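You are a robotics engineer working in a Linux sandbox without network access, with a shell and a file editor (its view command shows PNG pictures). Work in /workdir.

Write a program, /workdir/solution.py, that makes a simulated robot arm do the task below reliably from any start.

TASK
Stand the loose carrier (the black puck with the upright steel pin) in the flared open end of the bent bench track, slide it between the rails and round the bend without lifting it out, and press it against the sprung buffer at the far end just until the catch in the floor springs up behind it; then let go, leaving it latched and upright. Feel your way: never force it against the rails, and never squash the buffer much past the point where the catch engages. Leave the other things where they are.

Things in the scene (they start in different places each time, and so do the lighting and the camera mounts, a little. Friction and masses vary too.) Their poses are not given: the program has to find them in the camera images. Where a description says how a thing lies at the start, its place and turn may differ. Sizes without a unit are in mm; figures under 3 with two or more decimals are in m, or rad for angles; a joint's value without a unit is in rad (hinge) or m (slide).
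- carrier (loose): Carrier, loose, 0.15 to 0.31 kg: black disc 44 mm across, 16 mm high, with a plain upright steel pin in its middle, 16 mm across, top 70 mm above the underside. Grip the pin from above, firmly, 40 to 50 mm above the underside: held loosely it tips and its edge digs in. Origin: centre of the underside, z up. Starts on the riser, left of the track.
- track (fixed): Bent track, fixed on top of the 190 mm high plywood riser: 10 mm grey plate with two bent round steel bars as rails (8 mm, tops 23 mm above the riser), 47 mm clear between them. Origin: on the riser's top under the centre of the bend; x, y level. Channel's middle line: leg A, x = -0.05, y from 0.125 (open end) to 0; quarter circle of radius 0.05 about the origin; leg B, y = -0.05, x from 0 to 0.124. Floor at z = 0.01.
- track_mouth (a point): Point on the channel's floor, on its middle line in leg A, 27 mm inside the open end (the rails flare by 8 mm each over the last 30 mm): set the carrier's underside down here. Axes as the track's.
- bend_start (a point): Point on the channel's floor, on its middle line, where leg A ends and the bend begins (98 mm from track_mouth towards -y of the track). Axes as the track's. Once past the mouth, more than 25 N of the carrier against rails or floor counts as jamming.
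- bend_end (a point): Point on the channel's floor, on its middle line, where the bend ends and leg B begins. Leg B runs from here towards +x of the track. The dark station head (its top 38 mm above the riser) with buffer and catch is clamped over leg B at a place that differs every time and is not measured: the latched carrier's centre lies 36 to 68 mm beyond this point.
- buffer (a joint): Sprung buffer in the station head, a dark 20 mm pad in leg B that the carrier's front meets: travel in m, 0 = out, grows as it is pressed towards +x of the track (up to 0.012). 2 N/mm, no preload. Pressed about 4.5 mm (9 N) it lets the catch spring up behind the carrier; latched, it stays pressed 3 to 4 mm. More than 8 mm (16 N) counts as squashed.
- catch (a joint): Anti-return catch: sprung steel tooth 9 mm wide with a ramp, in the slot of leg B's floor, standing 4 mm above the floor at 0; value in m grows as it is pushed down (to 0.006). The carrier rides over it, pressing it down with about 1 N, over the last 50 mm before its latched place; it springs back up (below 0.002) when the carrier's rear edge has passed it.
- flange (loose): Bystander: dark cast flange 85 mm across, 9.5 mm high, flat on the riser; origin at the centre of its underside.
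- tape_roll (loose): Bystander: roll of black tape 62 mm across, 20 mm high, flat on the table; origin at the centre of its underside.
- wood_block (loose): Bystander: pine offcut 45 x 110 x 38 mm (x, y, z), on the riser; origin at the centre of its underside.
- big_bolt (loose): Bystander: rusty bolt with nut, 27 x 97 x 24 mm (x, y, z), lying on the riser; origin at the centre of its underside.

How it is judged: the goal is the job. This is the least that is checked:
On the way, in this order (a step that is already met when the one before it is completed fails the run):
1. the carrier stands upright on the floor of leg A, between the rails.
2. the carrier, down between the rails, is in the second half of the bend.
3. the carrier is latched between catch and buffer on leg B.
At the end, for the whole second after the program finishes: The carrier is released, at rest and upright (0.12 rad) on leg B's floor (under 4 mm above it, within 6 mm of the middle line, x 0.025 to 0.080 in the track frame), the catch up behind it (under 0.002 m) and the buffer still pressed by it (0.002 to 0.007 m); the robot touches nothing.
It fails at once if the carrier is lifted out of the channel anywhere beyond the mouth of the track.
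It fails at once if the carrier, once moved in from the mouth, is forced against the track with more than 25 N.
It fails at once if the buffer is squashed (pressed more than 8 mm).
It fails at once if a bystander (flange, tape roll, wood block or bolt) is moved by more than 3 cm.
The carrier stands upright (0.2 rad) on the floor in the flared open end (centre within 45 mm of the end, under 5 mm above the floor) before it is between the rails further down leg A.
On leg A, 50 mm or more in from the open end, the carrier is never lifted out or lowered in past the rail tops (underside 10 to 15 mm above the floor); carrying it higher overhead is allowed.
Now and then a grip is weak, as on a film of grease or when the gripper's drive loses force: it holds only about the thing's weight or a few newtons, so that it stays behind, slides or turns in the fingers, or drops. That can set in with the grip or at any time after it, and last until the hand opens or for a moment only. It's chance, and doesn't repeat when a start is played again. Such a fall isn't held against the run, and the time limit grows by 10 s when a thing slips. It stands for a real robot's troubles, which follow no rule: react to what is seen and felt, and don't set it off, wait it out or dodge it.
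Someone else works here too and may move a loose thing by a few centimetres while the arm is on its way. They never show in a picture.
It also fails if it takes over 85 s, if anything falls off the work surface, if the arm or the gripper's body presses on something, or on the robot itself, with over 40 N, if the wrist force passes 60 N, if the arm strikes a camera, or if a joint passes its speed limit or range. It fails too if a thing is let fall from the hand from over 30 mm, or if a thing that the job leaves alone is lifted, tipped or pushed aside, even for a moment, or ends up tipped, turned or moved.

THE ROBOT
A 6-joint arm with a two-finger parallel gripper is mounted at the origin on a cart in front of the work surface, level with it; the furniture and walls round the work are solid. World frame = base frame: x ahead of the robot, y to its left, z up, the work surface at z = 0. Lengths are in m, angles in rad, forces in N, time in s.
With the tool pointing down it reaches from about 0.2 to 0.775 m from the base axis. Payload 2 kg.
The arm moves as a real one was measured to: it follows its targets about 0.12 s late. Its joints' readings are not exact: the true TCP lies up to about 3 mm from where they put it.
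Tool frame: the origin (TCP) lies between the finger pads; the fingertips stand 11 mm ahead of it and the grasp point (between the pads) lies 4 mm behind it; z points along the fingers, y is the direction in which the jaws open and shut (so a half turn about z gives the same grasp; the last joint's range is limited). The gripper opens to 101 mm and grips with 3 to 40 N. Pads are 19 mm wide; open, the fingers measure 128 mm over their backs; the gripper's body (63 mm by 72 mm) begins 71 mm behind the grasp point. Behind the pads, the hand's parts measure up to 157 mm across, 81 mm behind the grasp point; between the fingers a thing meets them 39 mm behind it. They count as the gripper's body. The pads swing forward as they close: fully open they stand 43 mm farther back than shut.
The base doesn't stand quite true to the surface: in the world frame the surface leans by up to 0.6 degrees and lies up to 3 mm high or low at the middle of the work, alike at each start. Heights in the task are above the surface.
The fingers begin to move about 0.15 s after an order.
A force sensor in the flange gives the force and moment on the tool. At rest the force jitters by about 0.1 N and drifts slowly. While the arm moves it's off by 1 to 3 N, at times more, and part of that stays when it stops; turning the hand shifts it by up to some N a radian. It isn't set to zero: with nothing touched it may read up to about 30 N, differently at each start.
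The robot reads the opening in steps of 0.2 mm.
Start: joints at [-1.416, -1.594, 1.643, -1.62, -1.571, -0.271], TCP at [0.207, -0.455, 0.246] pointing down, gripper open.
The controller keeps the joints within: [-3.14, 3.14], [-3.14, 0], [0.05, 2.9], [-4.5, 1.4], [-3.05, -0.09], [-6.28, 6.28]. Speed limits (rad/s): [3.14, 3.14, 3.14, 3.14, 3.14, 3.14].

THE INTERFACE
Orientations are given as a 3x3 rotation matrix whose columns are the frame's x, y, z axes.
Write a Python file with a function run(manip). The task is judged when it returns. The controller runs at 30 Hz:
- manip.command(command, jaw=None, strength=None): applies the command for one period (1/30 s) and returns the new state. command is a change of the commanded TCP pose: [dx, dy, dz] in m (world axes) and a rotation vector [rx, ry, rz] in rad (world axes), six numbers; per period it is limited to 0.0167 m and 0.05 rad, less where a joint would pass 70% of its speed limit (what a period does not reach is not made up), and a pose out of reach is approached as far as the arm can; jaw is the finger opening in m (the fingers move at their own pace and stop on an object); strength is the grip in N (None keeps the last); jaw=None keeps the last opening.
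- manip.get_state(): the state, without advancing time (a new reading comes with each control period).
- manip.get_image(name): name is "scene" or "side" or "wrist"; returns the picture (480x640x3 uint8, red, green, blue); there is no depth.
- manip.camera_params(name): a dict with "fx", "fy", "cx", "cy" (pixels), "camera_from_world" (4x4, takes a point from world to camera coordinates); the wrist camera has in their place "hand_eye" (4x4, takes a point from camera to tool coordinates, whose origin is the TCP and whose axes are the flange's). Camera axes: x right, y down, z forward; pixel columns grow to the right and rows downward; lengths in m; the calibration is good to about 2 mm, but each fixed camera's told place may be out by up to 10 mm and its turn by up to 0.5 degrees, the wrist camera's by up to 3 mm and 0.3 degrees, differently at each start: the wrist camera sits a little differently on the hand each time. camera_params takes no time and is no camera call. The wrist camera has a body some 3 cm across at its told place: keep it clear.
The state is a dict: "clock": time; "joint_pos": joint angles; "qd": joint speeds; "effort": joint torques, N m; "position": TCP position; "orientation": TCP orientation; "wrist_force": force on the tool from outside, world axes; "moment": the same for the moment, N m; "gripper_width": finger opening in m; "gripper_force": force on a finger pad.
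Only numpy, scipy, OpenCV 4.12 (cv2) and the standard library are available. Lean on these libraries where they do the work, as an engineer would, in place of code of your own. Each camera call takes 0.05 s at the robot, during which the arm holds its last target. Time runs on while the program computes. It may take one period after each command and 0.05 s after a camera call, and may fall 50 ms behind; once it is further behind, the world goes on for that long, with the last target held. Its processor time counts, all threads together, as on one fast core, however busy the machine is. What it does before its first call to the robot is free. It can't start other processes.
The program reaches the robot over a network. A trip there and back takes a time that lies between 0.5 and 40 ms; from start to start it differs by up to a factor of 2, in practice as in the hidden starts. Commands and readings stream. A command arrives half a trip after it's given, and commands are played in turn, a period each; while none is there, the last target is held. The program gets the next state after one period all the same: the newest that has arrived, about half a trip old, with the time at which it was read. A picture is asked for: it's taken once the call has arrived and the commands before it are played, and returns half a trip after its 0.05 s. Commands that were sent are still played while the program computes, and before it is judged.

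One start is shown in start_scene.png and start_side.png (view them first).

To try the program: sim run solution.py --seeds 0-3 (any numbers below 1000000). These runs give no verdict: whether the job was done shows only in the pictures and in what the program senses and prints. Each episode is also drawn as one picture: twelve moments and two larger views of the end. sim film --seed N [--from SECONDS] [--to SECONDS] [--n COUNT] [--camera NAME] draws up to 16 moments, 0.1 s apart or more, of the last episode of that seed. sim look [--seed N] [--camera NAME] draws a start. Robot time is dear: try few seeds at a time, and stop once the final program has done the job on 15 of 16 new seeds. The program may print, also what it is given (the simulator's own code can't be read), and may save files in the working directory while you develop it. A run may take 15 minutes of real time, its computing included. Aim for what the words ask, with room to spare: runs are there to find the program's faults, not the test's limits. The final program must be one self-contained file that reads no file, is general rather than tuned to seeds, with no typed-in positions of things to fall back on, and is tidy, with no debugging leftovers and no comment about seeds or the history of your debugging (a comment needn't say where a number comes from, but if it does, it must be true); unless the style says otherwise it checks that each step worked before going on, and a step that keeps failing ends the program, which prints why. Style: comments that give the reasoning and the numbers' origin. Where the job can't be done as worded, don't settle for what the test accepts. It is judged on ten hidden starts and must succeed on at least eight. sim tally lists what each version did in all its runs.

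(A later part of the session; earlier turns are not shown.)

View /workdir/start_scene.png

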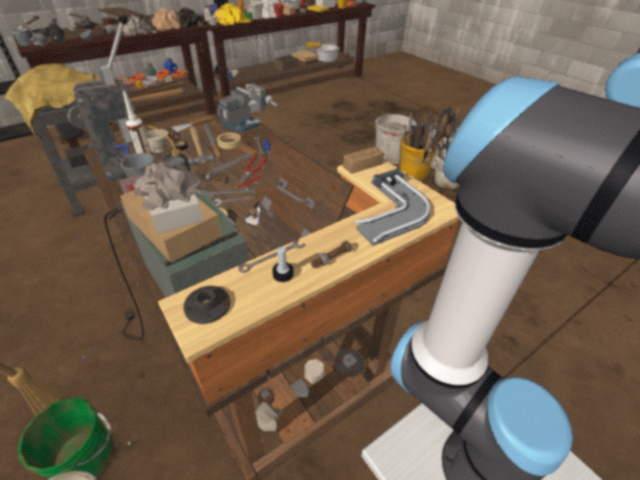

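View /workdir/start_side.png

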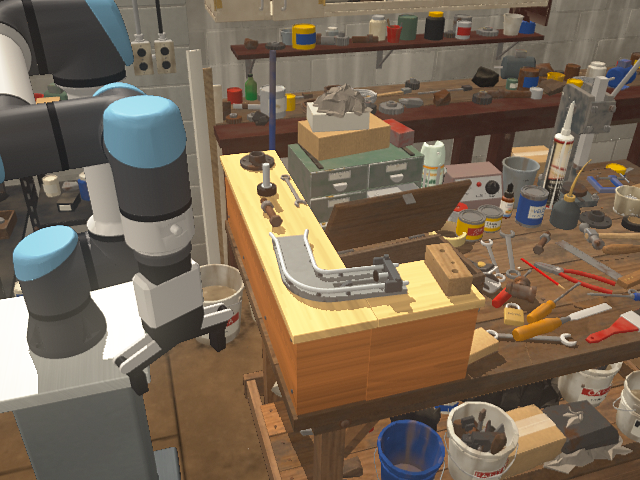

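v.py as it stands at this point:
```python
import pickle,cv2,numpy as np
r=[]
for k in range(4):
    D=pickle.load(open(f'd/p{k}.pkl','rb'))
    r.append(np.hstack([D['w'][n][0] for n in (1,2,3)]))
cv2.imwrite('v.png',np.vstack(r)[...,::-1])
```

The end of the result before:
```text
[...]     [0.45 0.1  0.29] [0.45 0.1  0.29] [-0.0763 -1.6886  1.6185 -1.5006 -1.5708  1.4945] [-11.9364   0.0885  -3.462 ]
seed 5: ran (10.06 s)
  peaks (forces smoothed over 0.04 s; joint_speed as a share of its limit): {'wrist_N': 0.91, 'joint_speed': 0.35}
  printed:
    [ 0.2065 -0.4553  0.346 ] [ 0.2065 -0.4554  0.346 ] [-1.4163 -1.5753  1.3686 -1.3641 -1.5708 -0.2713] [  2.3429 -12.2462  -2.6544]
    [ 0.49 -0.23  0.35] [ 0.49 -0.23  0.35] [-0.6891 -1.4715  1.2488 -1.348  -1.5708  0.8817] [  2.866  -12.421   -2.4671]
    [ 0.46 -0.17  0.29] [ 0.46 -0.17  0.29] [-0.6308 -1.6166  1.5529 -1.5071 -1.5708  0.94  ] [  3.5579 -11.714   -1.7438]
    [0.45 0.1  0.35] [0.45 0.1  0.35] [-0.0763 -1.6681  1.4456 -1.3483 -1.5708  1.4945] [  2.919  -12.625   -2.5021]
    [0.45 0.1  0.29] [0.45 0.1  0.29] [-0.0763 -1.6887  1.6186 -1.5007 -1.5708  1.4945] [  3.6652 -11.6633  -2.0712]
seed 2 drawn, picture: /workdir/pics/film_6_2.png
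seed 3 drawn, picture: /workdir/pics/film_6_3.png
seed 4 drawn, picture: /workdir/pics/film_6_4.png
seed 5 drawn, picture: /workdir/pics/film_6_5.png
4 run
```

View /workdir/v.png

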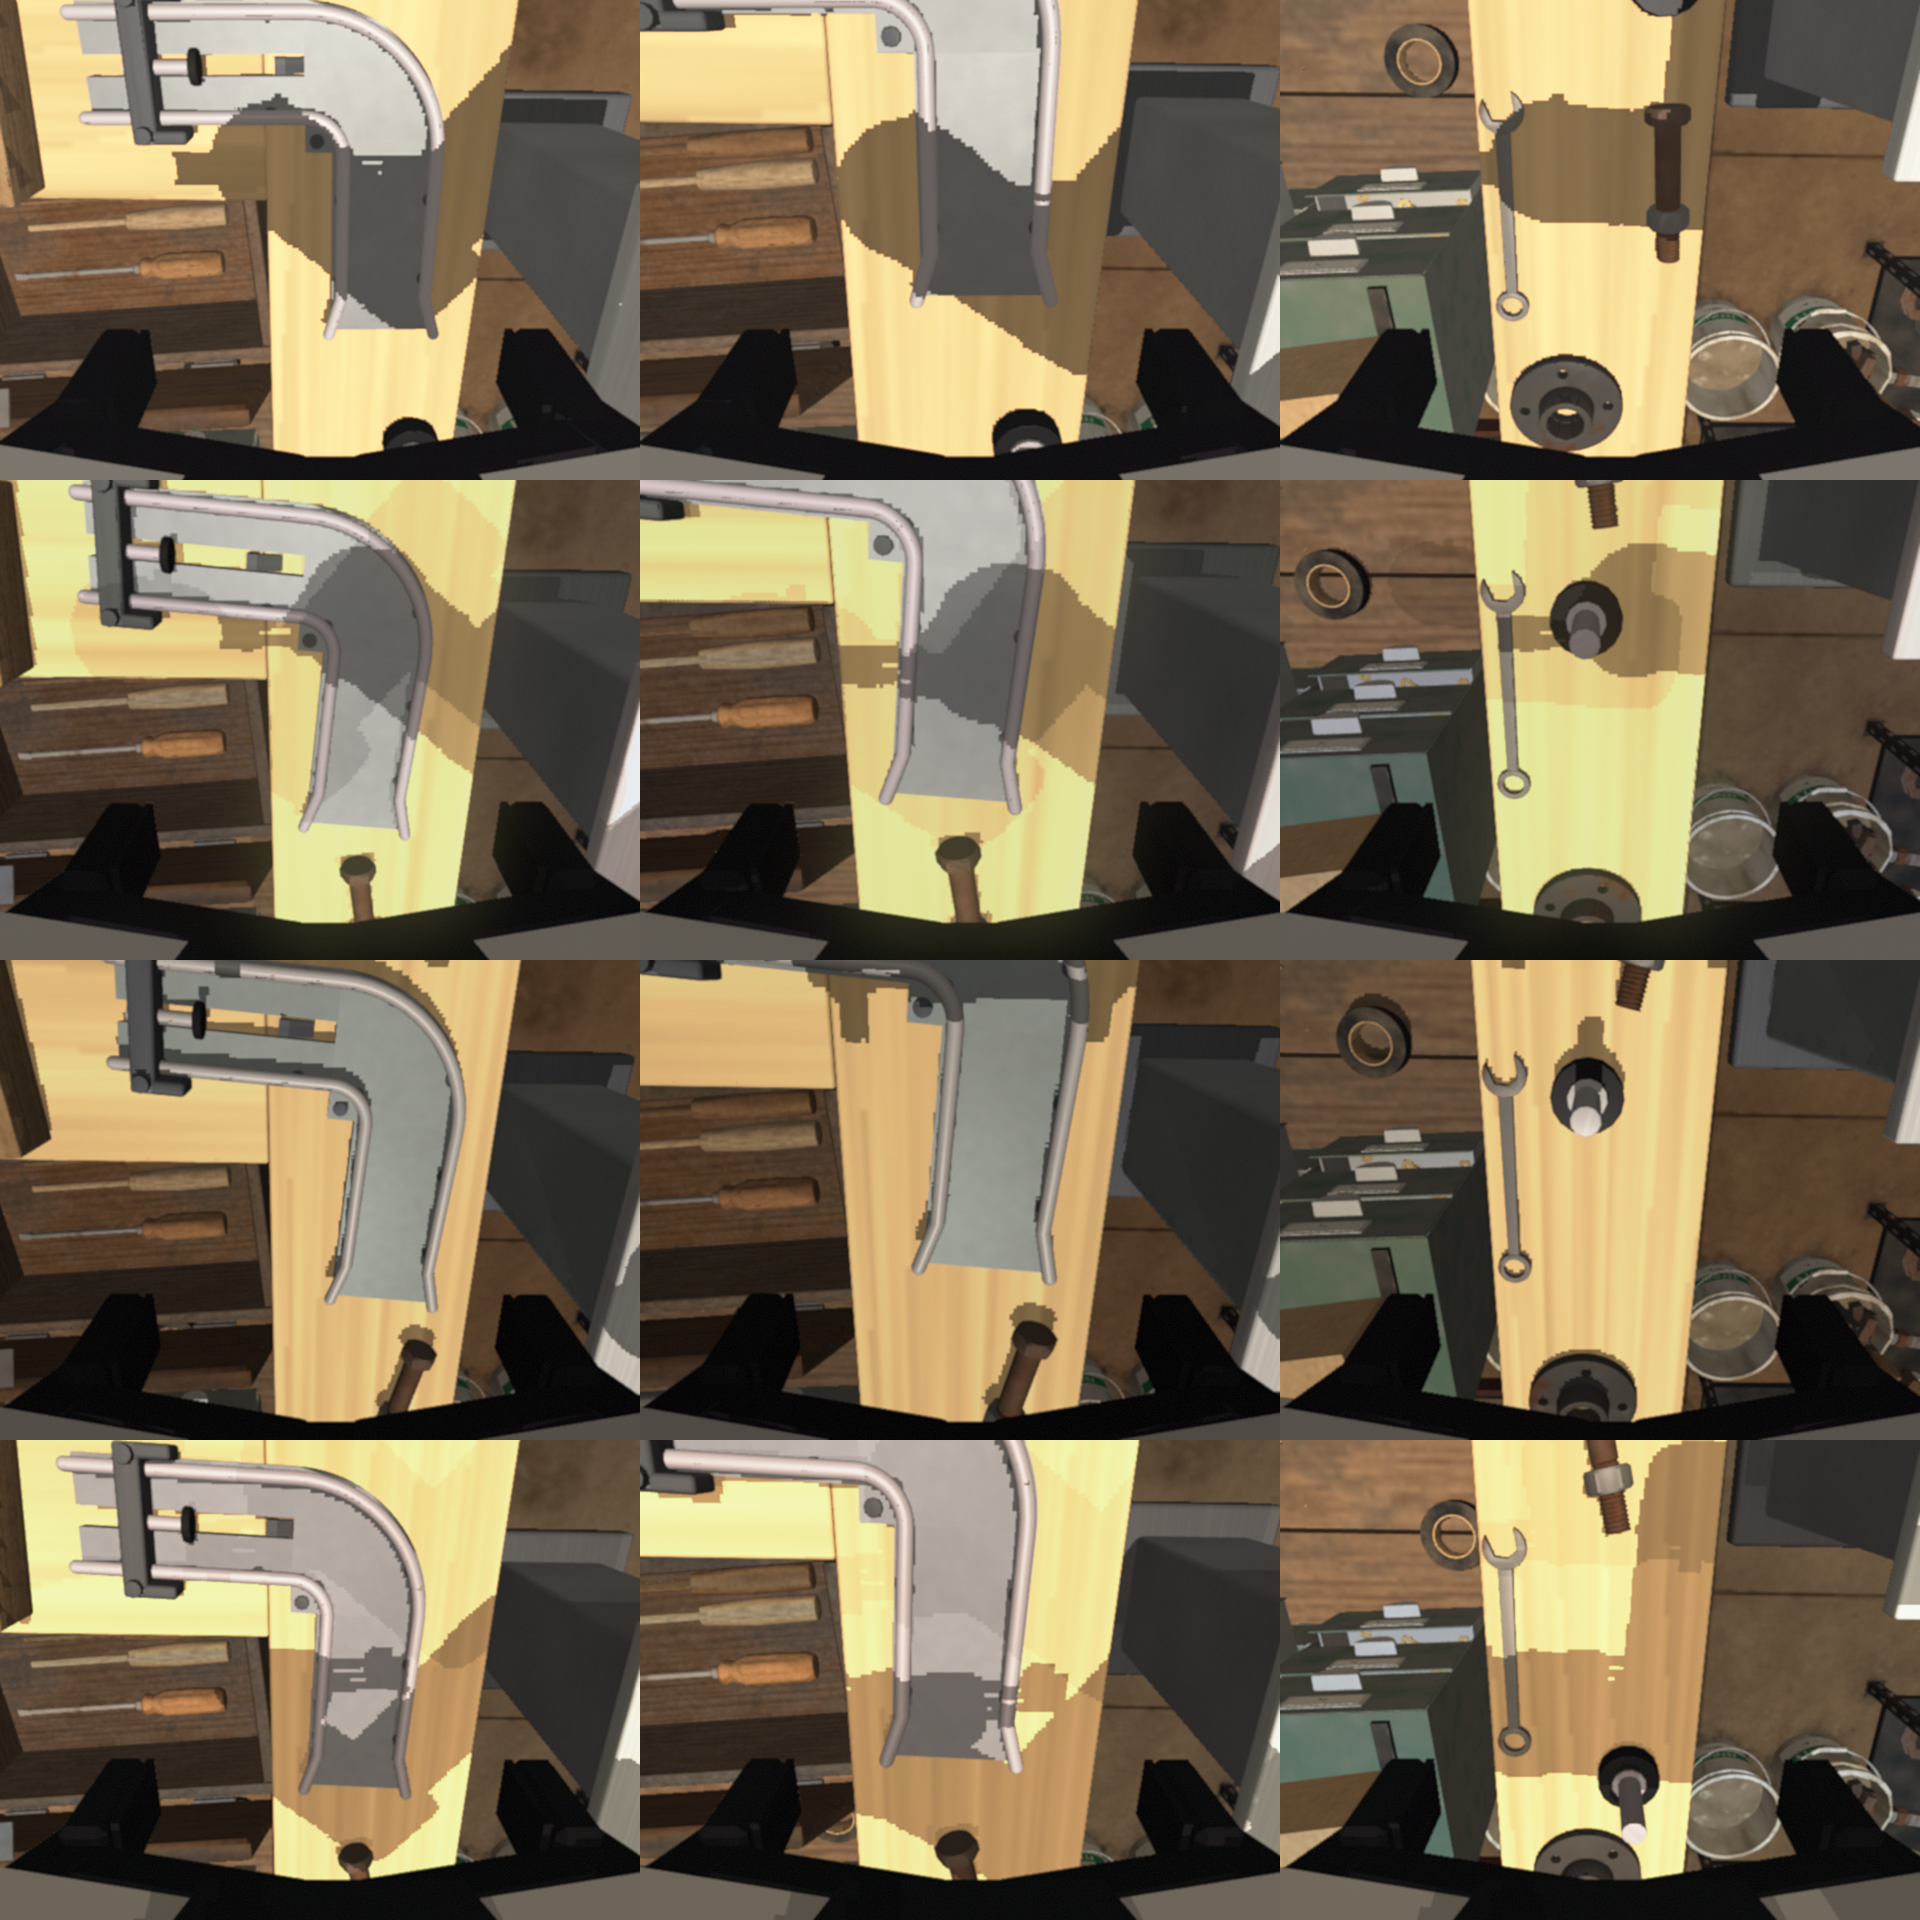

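```bash
cd /workdir; cat > v.py <<'E'
import pickle,cv2,numpy as np
r=[]
for k in range(4):
    D=pickle.load(open(f'd/p{k}.pkl','rb'))
    im=D['w'][1][0]; f=im.astype('f')+4
    a=np.clip(128+np.log(f[...,0]/f[...,1])*1000,0,255).astype('u1')
    b=np.clip(60+np.log(f[...,1]/f[...,2])*400,0,255).astype('u1')
    r.append(np.hstack([im,np.dstack([a]*3),np.dstack([b]*3)]))
cv2.imwrite('v.png',np.vstack(r)[...,::-1])
D=[pickle.load(open(f'd/p{k}.pkl','rb')) for k in range(4)]
c=lambda im,x,y,w,h,s:cv2.resize(im[y:y+h,x:x+w],None,fx=s,fy=s,interpolation=cv2.INTER_CUBIC)
cv2.imwrite('v2.png',np.vstack([np.hstack([c(D[k]['w'][4][0],220,y,160,160,4) for k,y in((1,0),(2,0),(3,260))]),np.hstack([c(D[k]['w'][1][0],40,0,320,200,2) for k in (1,2,3)])])[...,::-1])
E
python3 v.py
```

View /workdir/v.png

View /workdir/v2.png

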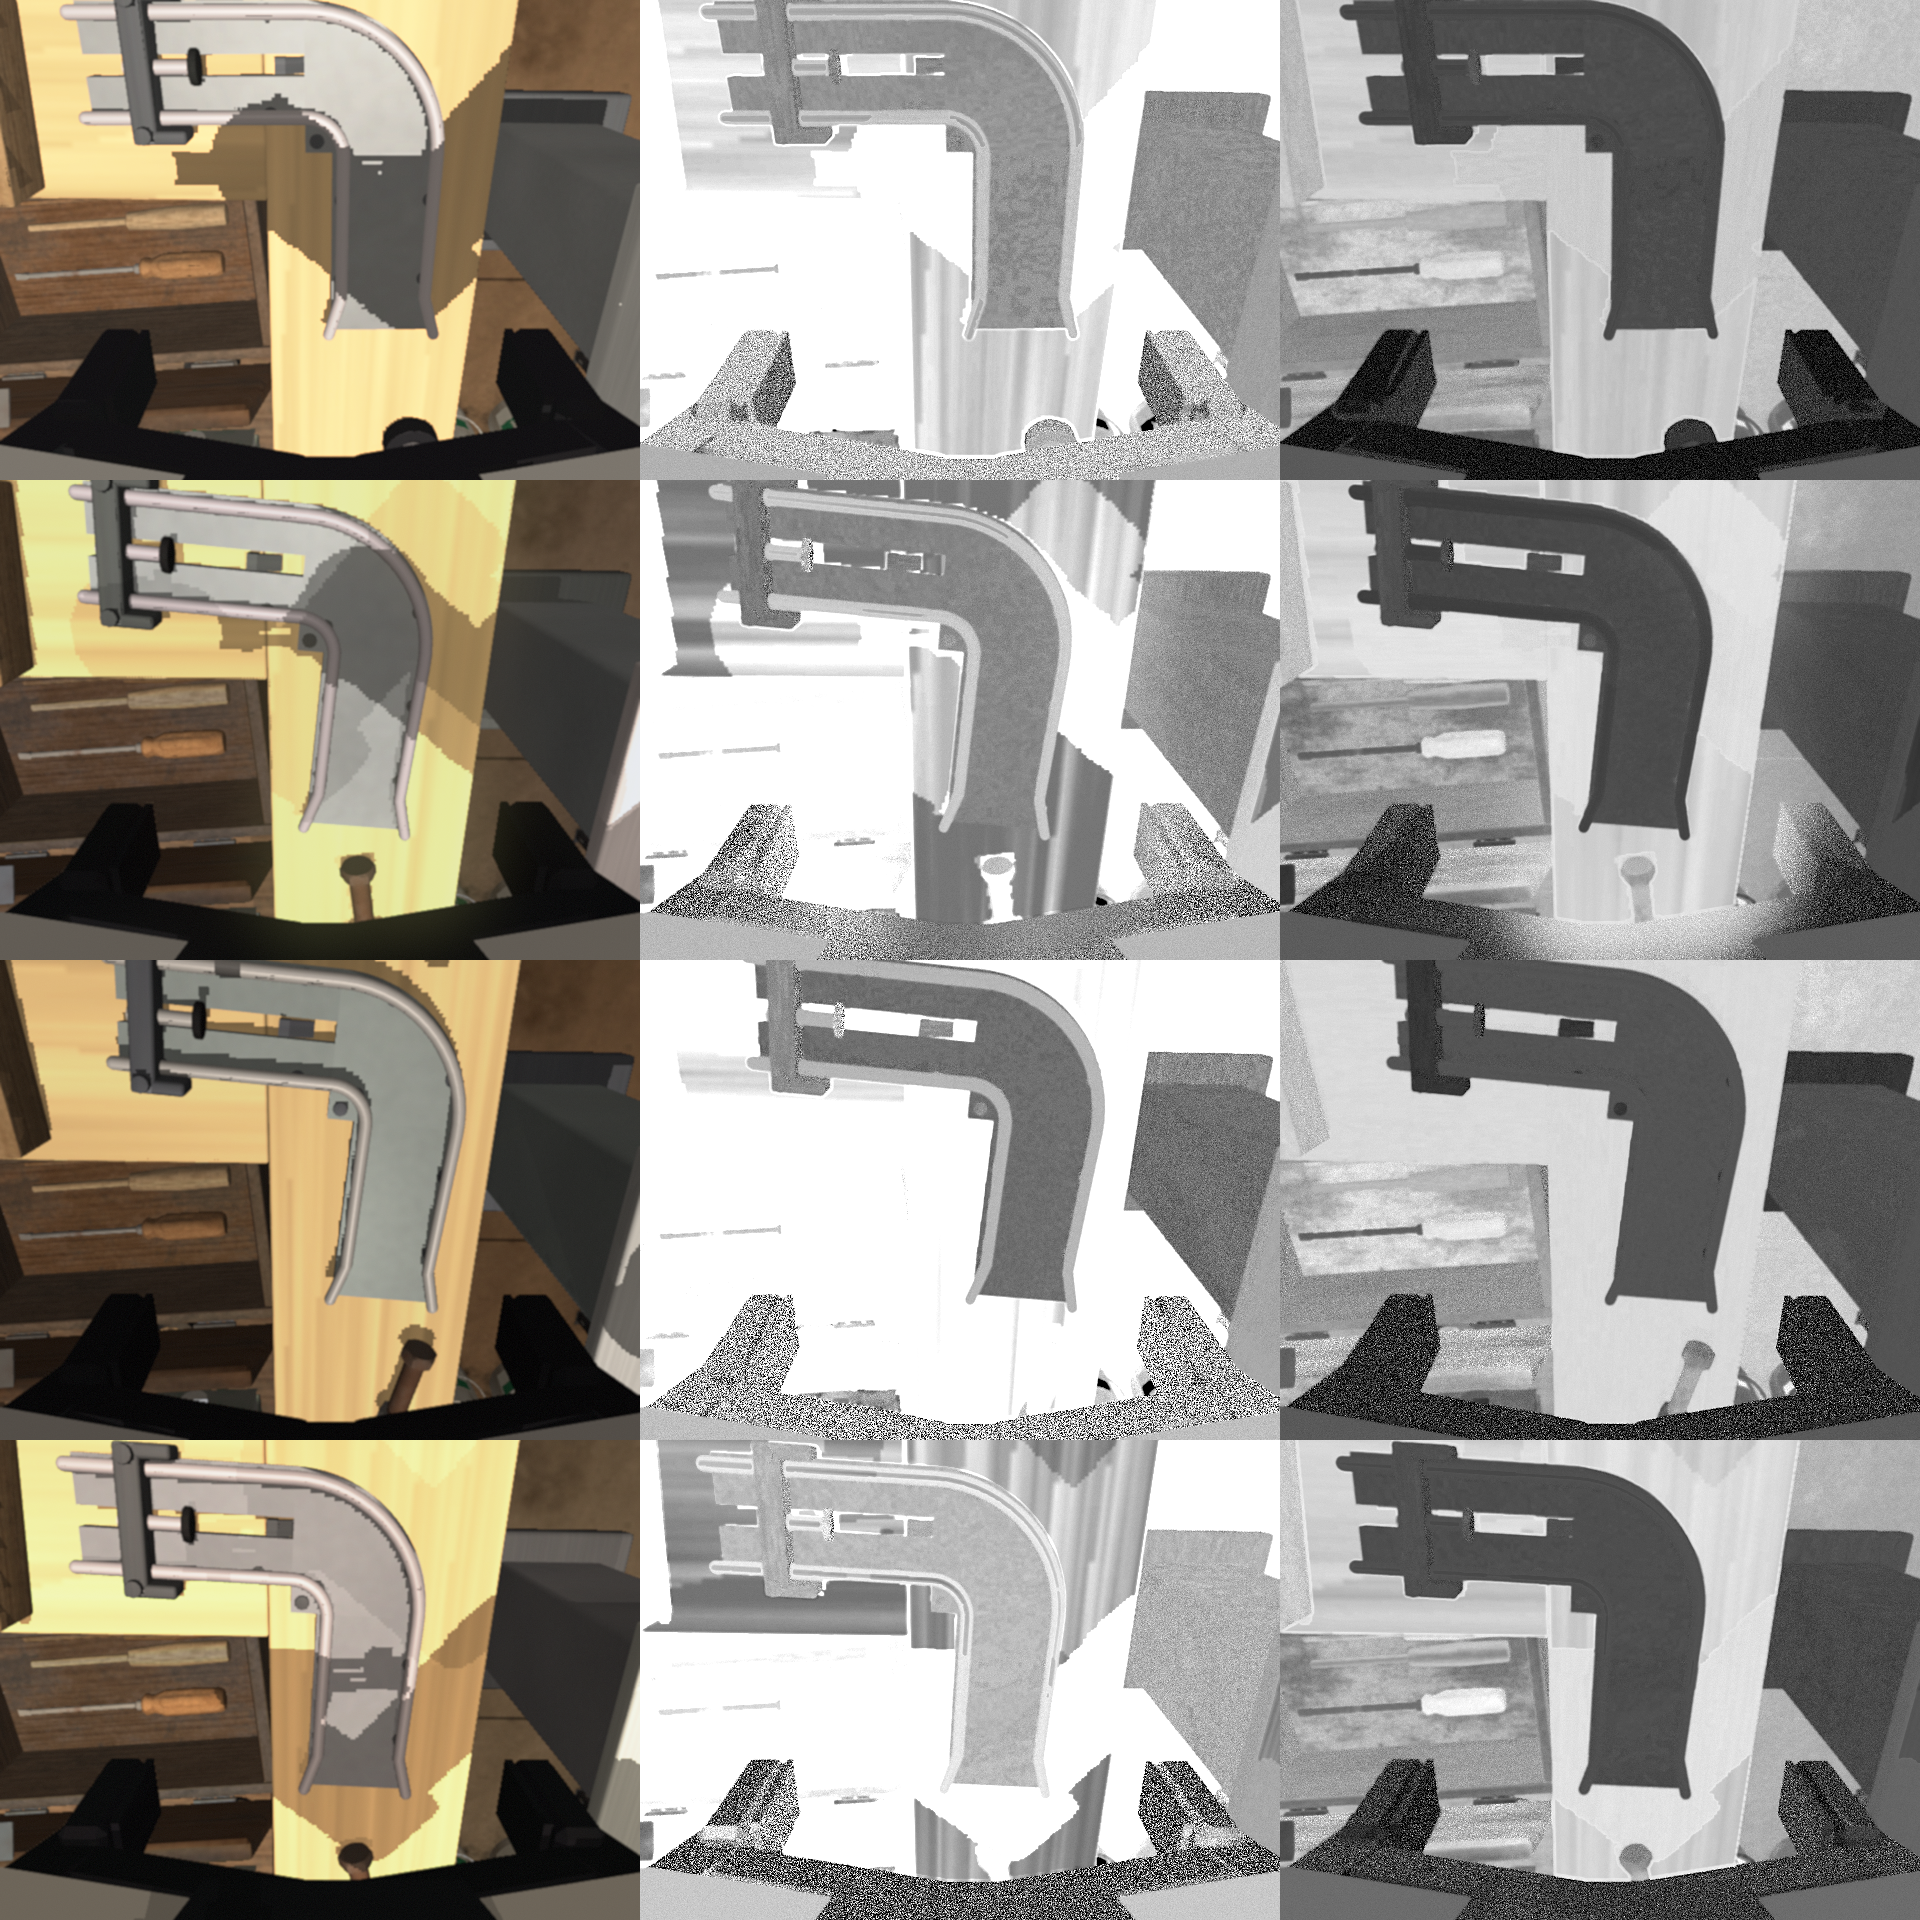

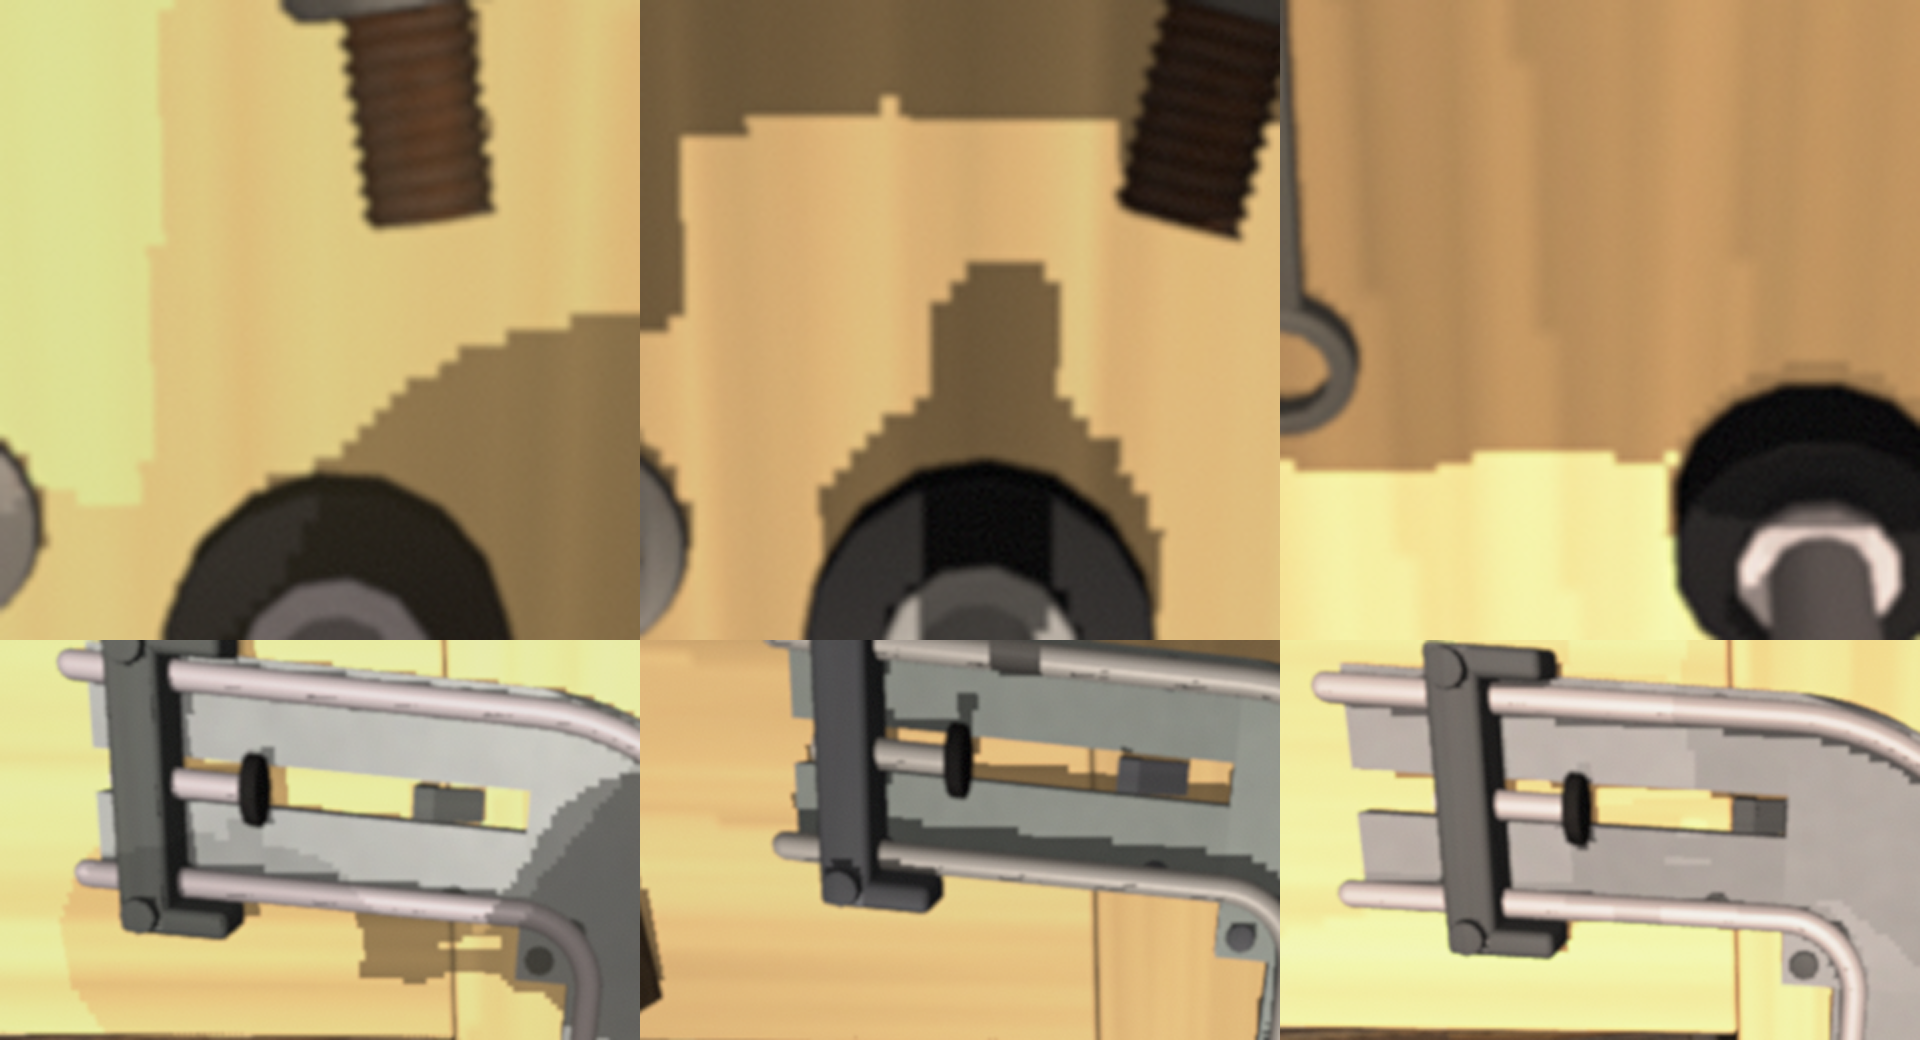

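```bash
cd /workdir; cat > perc.py <<'E'
import cv2
import numpy as np
from scipy.ndimage import gaussian_filter1d
from scipy.optimize import least_squares
from scipy.spatial.transform import Rotation

RISER_TOP = 0.190
FLOOR = 0.010
BEND_R = 0.050
LEG_A, LEG_B = 0.125, 0.124
RAIL_R, RAIL_OFFSET, RAIL_Z = 0.004, 0.0275, 0.019
FLARE_LENGTH, FLARE = 0.030, 0.008
DISC_R, DISC_H, PIN_R, PIN_TOP = 0.022, 0.016, 0.008, 0.070
PLATE_HALF = 0.0315
COLLAR_R, COLLAR_TOP = 0.012, 0.018
S_BEND = LEG_A
S_LEG_B = LEG_A + BEND_R * np.pi / 2
UP = np.array([0.0, 0.0, 1.0])


def middle_line(s):
    s = np.asarray(s, float)
    turn = np.clip((s - S_BEND) / BEND_R, 0, np.pi / 2)
    outward = np.stack([-np.cos(turn), -np.sin(turn), 0 * turn], -1)
    ahead = np.stack([np.sin(turn), -np.cos(turn), 0 * turn], -1)
    straight = s - S_BEND - BEND_R * turn
    return BEND_R * outward + straight[..., None] * ahead, ahead, outward


class Track:
    def __init__(self, pose):
        self.pose = np.array(pose, float)
        self.origin = self.pose[:3]
        self.axes = Rotation.from_euler("z", self.pose[3]).as_matrix()

    def to_world(self, points):
        return points @ self.axes.T + self.origin


class View:
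    def __init__(self, image, params, state=None):
        self.rgb = image.astype(np.float32)
        self.focal = np.array([params["fx"], params["fy"]])
        self.centre = np.array([params["cx"], params["cy"]])
        if state is None:
            pose = np.linalg.inv(params["camera_from_world"])
        else:
            tool = np.eye(4)
            tool[:3, :3], tool[:3, 3] = state["orientation"], state["position"]
            pose = tool @ params["hand_eye"]
        self.axes, self.eye = pose[:3, :3], pose[:3, 3]

    def project(self, points):
        local = (points - self.eye) @ self.axes
        return local[..., :2] / local[..., 2:] * self.focal + self.centre

    def sample(self, pixels):
        return cv2.remap(self.rgb, pixels.astype(np.float32), None, cv2.INTER_LINEAR, borderMode=cv2.BORDER_REPLICATE)

    def plan(self, xs, ys, z):
        grid = np.stack(np.broadcast_arrays(xs[:, None], ys[None, :], z), -1)
        return cv2.remap(self.rgb, self.project(grid).astype(np.float32), None, cv2.INTER_LINEAR)


def yellowness(rgb):
    return np.log((rgb[..., 1] + 4) / (rgb[..., 2] + 4))


def log_brightness(rgb):
    return np.log(rgb.mean(-1) + 8)


def search_track(views, xs, ys, yaws):
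    step = xs[1] - xs[0]
    plans = [v.plan(xs, ys, RISER_TOP + 0.015) for v in views]
    grey = np.mean([(yellowness(p) < 0.2) & (p[..., 1] > 30) for p in plans], 0).astype(np.float32)
    wood = np.mean([(yellowness(p) > 0.25) & (p[..., 1] > 60) for p in plans], 0).astype(np.float32)
    half = int(0.17 / step)
    line, _, outward = middle_line(np.linspace(0.005, S_LEG_B + 0.06, 60))
    channel = np.vstack([line + d * outward for d in np.linspace(-0.027, 0.027, 7)])
    beside = np.vstack([line + d * outward for d in (-0.046, -0.039, 0.039, 0.046)])
    best = (-np.inf, None)
    for yaw in yaws:
        score = 0
        for points, picture in ((channel, grey - wood), (beside, wood - grey)):
            cells = np.round(Track([0, 0, 0, yaw]).to_world(points)[:, :2] / step).astype(int) + half
            kernel = np.zeros((2 * half + 1,) * 2, np.float32)
            np.add.at(kernel, tuple(cells.T), 0.5 / len(cells))
            score = score + cv2.filter2D(picture, -1, kernel, borderType=cv2.BORDER_CONSTANT)
        i, j = np.unravel_index(score.argmax(), score.shape)
        if score[i, j] > best[0]:
            best = (score[i, j], Track([xs[i], ys[j], RISER_TOP, yaw]))
    return best


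def find_edges(view, points, outward, signal, reach, least):
    """Strongest rise of signal along the picture normals."""
    pixels = view.project(points)
    along = view.project(points + 1e-4 * np.cross(UP, outward)) - pixels
    normals = along[:, ::-1] * [1, -1] / np.linalg.norm(along, axis=1, keepdims=True)
    normals *= np.sign(np.sum(normals * (view.project(points + 1e-4 * outward) - pixels), 1))[:, None]
    offsets = np.arange(-reach, reach + 0.1, 0.25)
    profiles = signal(view.sample(pixels[:, None] + offsets[:, None] * normals[:, None]))
    slopes = 4 * gaussian_filter1d(profiles, 3, axis=1, order=1, mode="nearest")
    edges = pixels + offsets[slopes.argmax(1), None] * normals
    found = (slopes.max(1) > least) & np.all((edges > 3) & (edges < np.array(view.rgb.shape[1::-1]) - 4), 1)
    return found, edges, normals


def track_outline(view, track):
    eye = (view.eye - track.origin) @ track.axes
    points, normals = [], []
    for side, stations in ((1, np.arange(0.035, S_LEG_B + 0.05, 0.003)),
                           (-1, np.r_[np.arange(0.035, S_BEND - 0.01, 0.003), S_LEG_B + np.arange(0.01, 0.05, 0.003)])):
        line, _, outward = middle_line(stations)
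        outward = side * outward
        rail = line + RAIL_OFFSET * outward + RAIL_Z * UP
        slope = np.sum((rail - eye) * outward, 1) / (eye[2] - RAIL_Z)
        tangent = (outward + slope[:, None] * UP) / np.hypot(1, slope)[:, None]
        options = np.stack([rail + RAIL_R * tangent, line + PLATE_HALF * outward, line + PLATE_HALF * outward + FLOOR * UP])
        pick = np.sum(options * tangent, -1).argmax(0)
        points.append(options[pick, np.arange(len(pick))])
        normals.append(outward)
    across = np.linspace(-0.022, 0.022, 15)
    points.append(np.c_[across - BEND_R, np.full(15, LEG_A), np.full(15, FLOOR if eye[1] < LEG_A else 0)])
    normals.append(np.tile([0, 1.0, 0], (15, 1)))
    return np.vstack(points), np.vstack(normals)


def fit_track(views, track):
    for reach in (14, 6, 4):
        matches, tried = [], 0
        for view in views:
            points, outward = track_outline(view, track)
            found, edges, normals = find_edges(view, track.to_world(points), outward @ track.axes.T,
                                               yellowness, reach, 0.04)
            matches.append((view, points[found], edges[found], normals[found]))
            tried += len(points)

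        def misfit(pose):
            placed = Track(pose)
            return np.concatenate([np.sum((v.project(placed.to_world(p)) - e) * n, 1) for v, p, e, n in matches])
        fit = least_squares(misfit, track.pose, loss="soft_l1", f_scale=0.5, x_scale=[1, 1, 1, 10])
        track = Track(fit.x)
    return track, np.sum(np.abs(fit.fun) < 1.5) / tried, fit.fun
E
cat > t1.py <<'E'
import pickle,time,perc
from perc import *
np.set_printoptions(precision=4,suppress=True)
r=[]
for k in range(4):
    D=pickle.load(open(f'd/p{k}.pkl','rb'))
    t=time.process_time()
    F=[View(*D[n]) for n in ('scene','side')]
    sc,T=search_track(F,np.arange(.2,.8,.004),np.arange(-.7,.7,.004),np.radians(np.arange(-30,31,4)))
    print(sc,T.pose,time.process_time()-t)
    W=[View(*D['w'][i]) for i in (1,2)]
    a=np.arange(-.2,.2,.002)
    sc,T=search_track(W[:1],T.origin[0]+a,T.origin[1]+a,T.pose[3]+np.radians(np.arange(-6,7,2)))
    print(sc,T.pose,time.process_time()-t)
    for ph in (.030,.0315,.033,.035):
        perc.PLATE_HALF=ph
        T2,q,f=fit_track(W,T); print(ph,T2.pose,q,np.median(abs(f)),time.process_time()-t)
    perc.PLATE_HALF=.0315
    T2,q,f=fit_track(W,T)
    row=[]
    for w in W:
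        im=cv2.resize(w.rgb.astype('u1'),None,fx=2,fy=2,interpolation=cv2.INTER_CUBIC)
        p,_=track_outline(w,T2)
        for u in w.project(T2.to_world(p)): cv2.circle(im,tuple(np.round(u*2+.5).astype(int).tolist()),1,(255,0,0),-1)
        row.append(im[:720,100:1000])
    r.append(np.hstack(row))
cv2.imwrite('v.png',np.vstack(r[1:3])[...,::-1])
E
python3 t1.py
```

View /workdir/v.png

```text
0.5830357 [ 0.496  -0.248   0.19    0.0349] 0.4591577309999999
0.8517858 [ 0.506  -0.246   0.19    0.0349] 0.6939273109999999
0.03 [ 0.5012 -0.2476  0.1893  0.0081] 0.4689922480620155 0.6621430352182636 0.7419068609999999
0.0315 [ 0.5011 -0.2476  0.1891  0.0066] 0.4496124031007752 0.6522051657162263 0.7717400159999999
0.033 [ 0.5004 -0.2462  0.1864  0.0046] 0.6046511627906976 0.4809972038835832 0.798125191
0.035 [ 0.499  -0.2417  0.1771 -0.0027] 0.6356589147286822 0.5104738446464749 0.8303161939999999
0.6038691 [ 0.5    -0.236   0.19   -0.0349] 0.3921381249999998
0.8946429 [ 0.512  -0.238   0.19   -0.0349] 0.5926309059999997
0.03 [ 0.5061 -0.2367  0.1864 -0.0944] 0.5930232558139535 1.0108421910866343 0.6190012509999998
0.0315 [ 0.5061 -0.2365  0.1862 -0.094 ] 0.5581395348837209 0.9119935395926586 0.6443680879999998
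0.033 [ 0.5058 -0.2348  0.1835 -0.0937] 0.7635658914728682 0.7353317771674448 0.6720012979999996
0.035 [ 0.5049 -0.2321  0.1757 -0.1092] 0.40310077519379844 1.5219223490653473 0.7108129329999997
0.54464287 [ 0.492  -0.228   0.19   -0.0349] 0.40211568600000014
0.8529762 [ 0.494  -0.246   0.19   -0.0349] 0.603011806
0.03 [ 0.4886 -0.2443  0.1891 -0.0921] 0.5155038759689923 0.5142963599672308 0.6376633650000003
0.0315 [ 0.4886 -0.2443  0.1891 -0.0918] 0.5775193798449613 0.5149393701093823 0.673420175
0.033 [ 0.4874 -0.2425  0.1858 -0.0955] 0.8333333333333334 0.5046218043028694 0.7044062089999996
0.035 [ 0.4861 -0.24    0.1795 -0.105 ] 0.5581395348837209 1.1619384580154897 0.7470395970000001
0.55193454 [ 0.508  -0.224   0.19   -0.0349] 0.42409712200000005
0.8919643 [ 0.518  -0.234   0.19    0.0349] 0.6575935450000001
0.03 [ 0.5101 -0.2353  0.1867 -0.0599] 0.5116279069767442 1.188469421237077 0.6941988009999998
0.0315 [ 0.5101 -0.235   0.1862 -0.0599] 0.5503875968992248 0.9088342825320096 0.7251956220000002
0.033 [ 0.5098 -0.2333  0.1835 -0.0614] 0.6976744186046512 0.5084410660222679 0.7555914279999998
0.035 [ 0.5091 -0.2306  0.1758 -0.0726] 0.40310077519379844 1.5022946090829032 0.7947298700000003
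```

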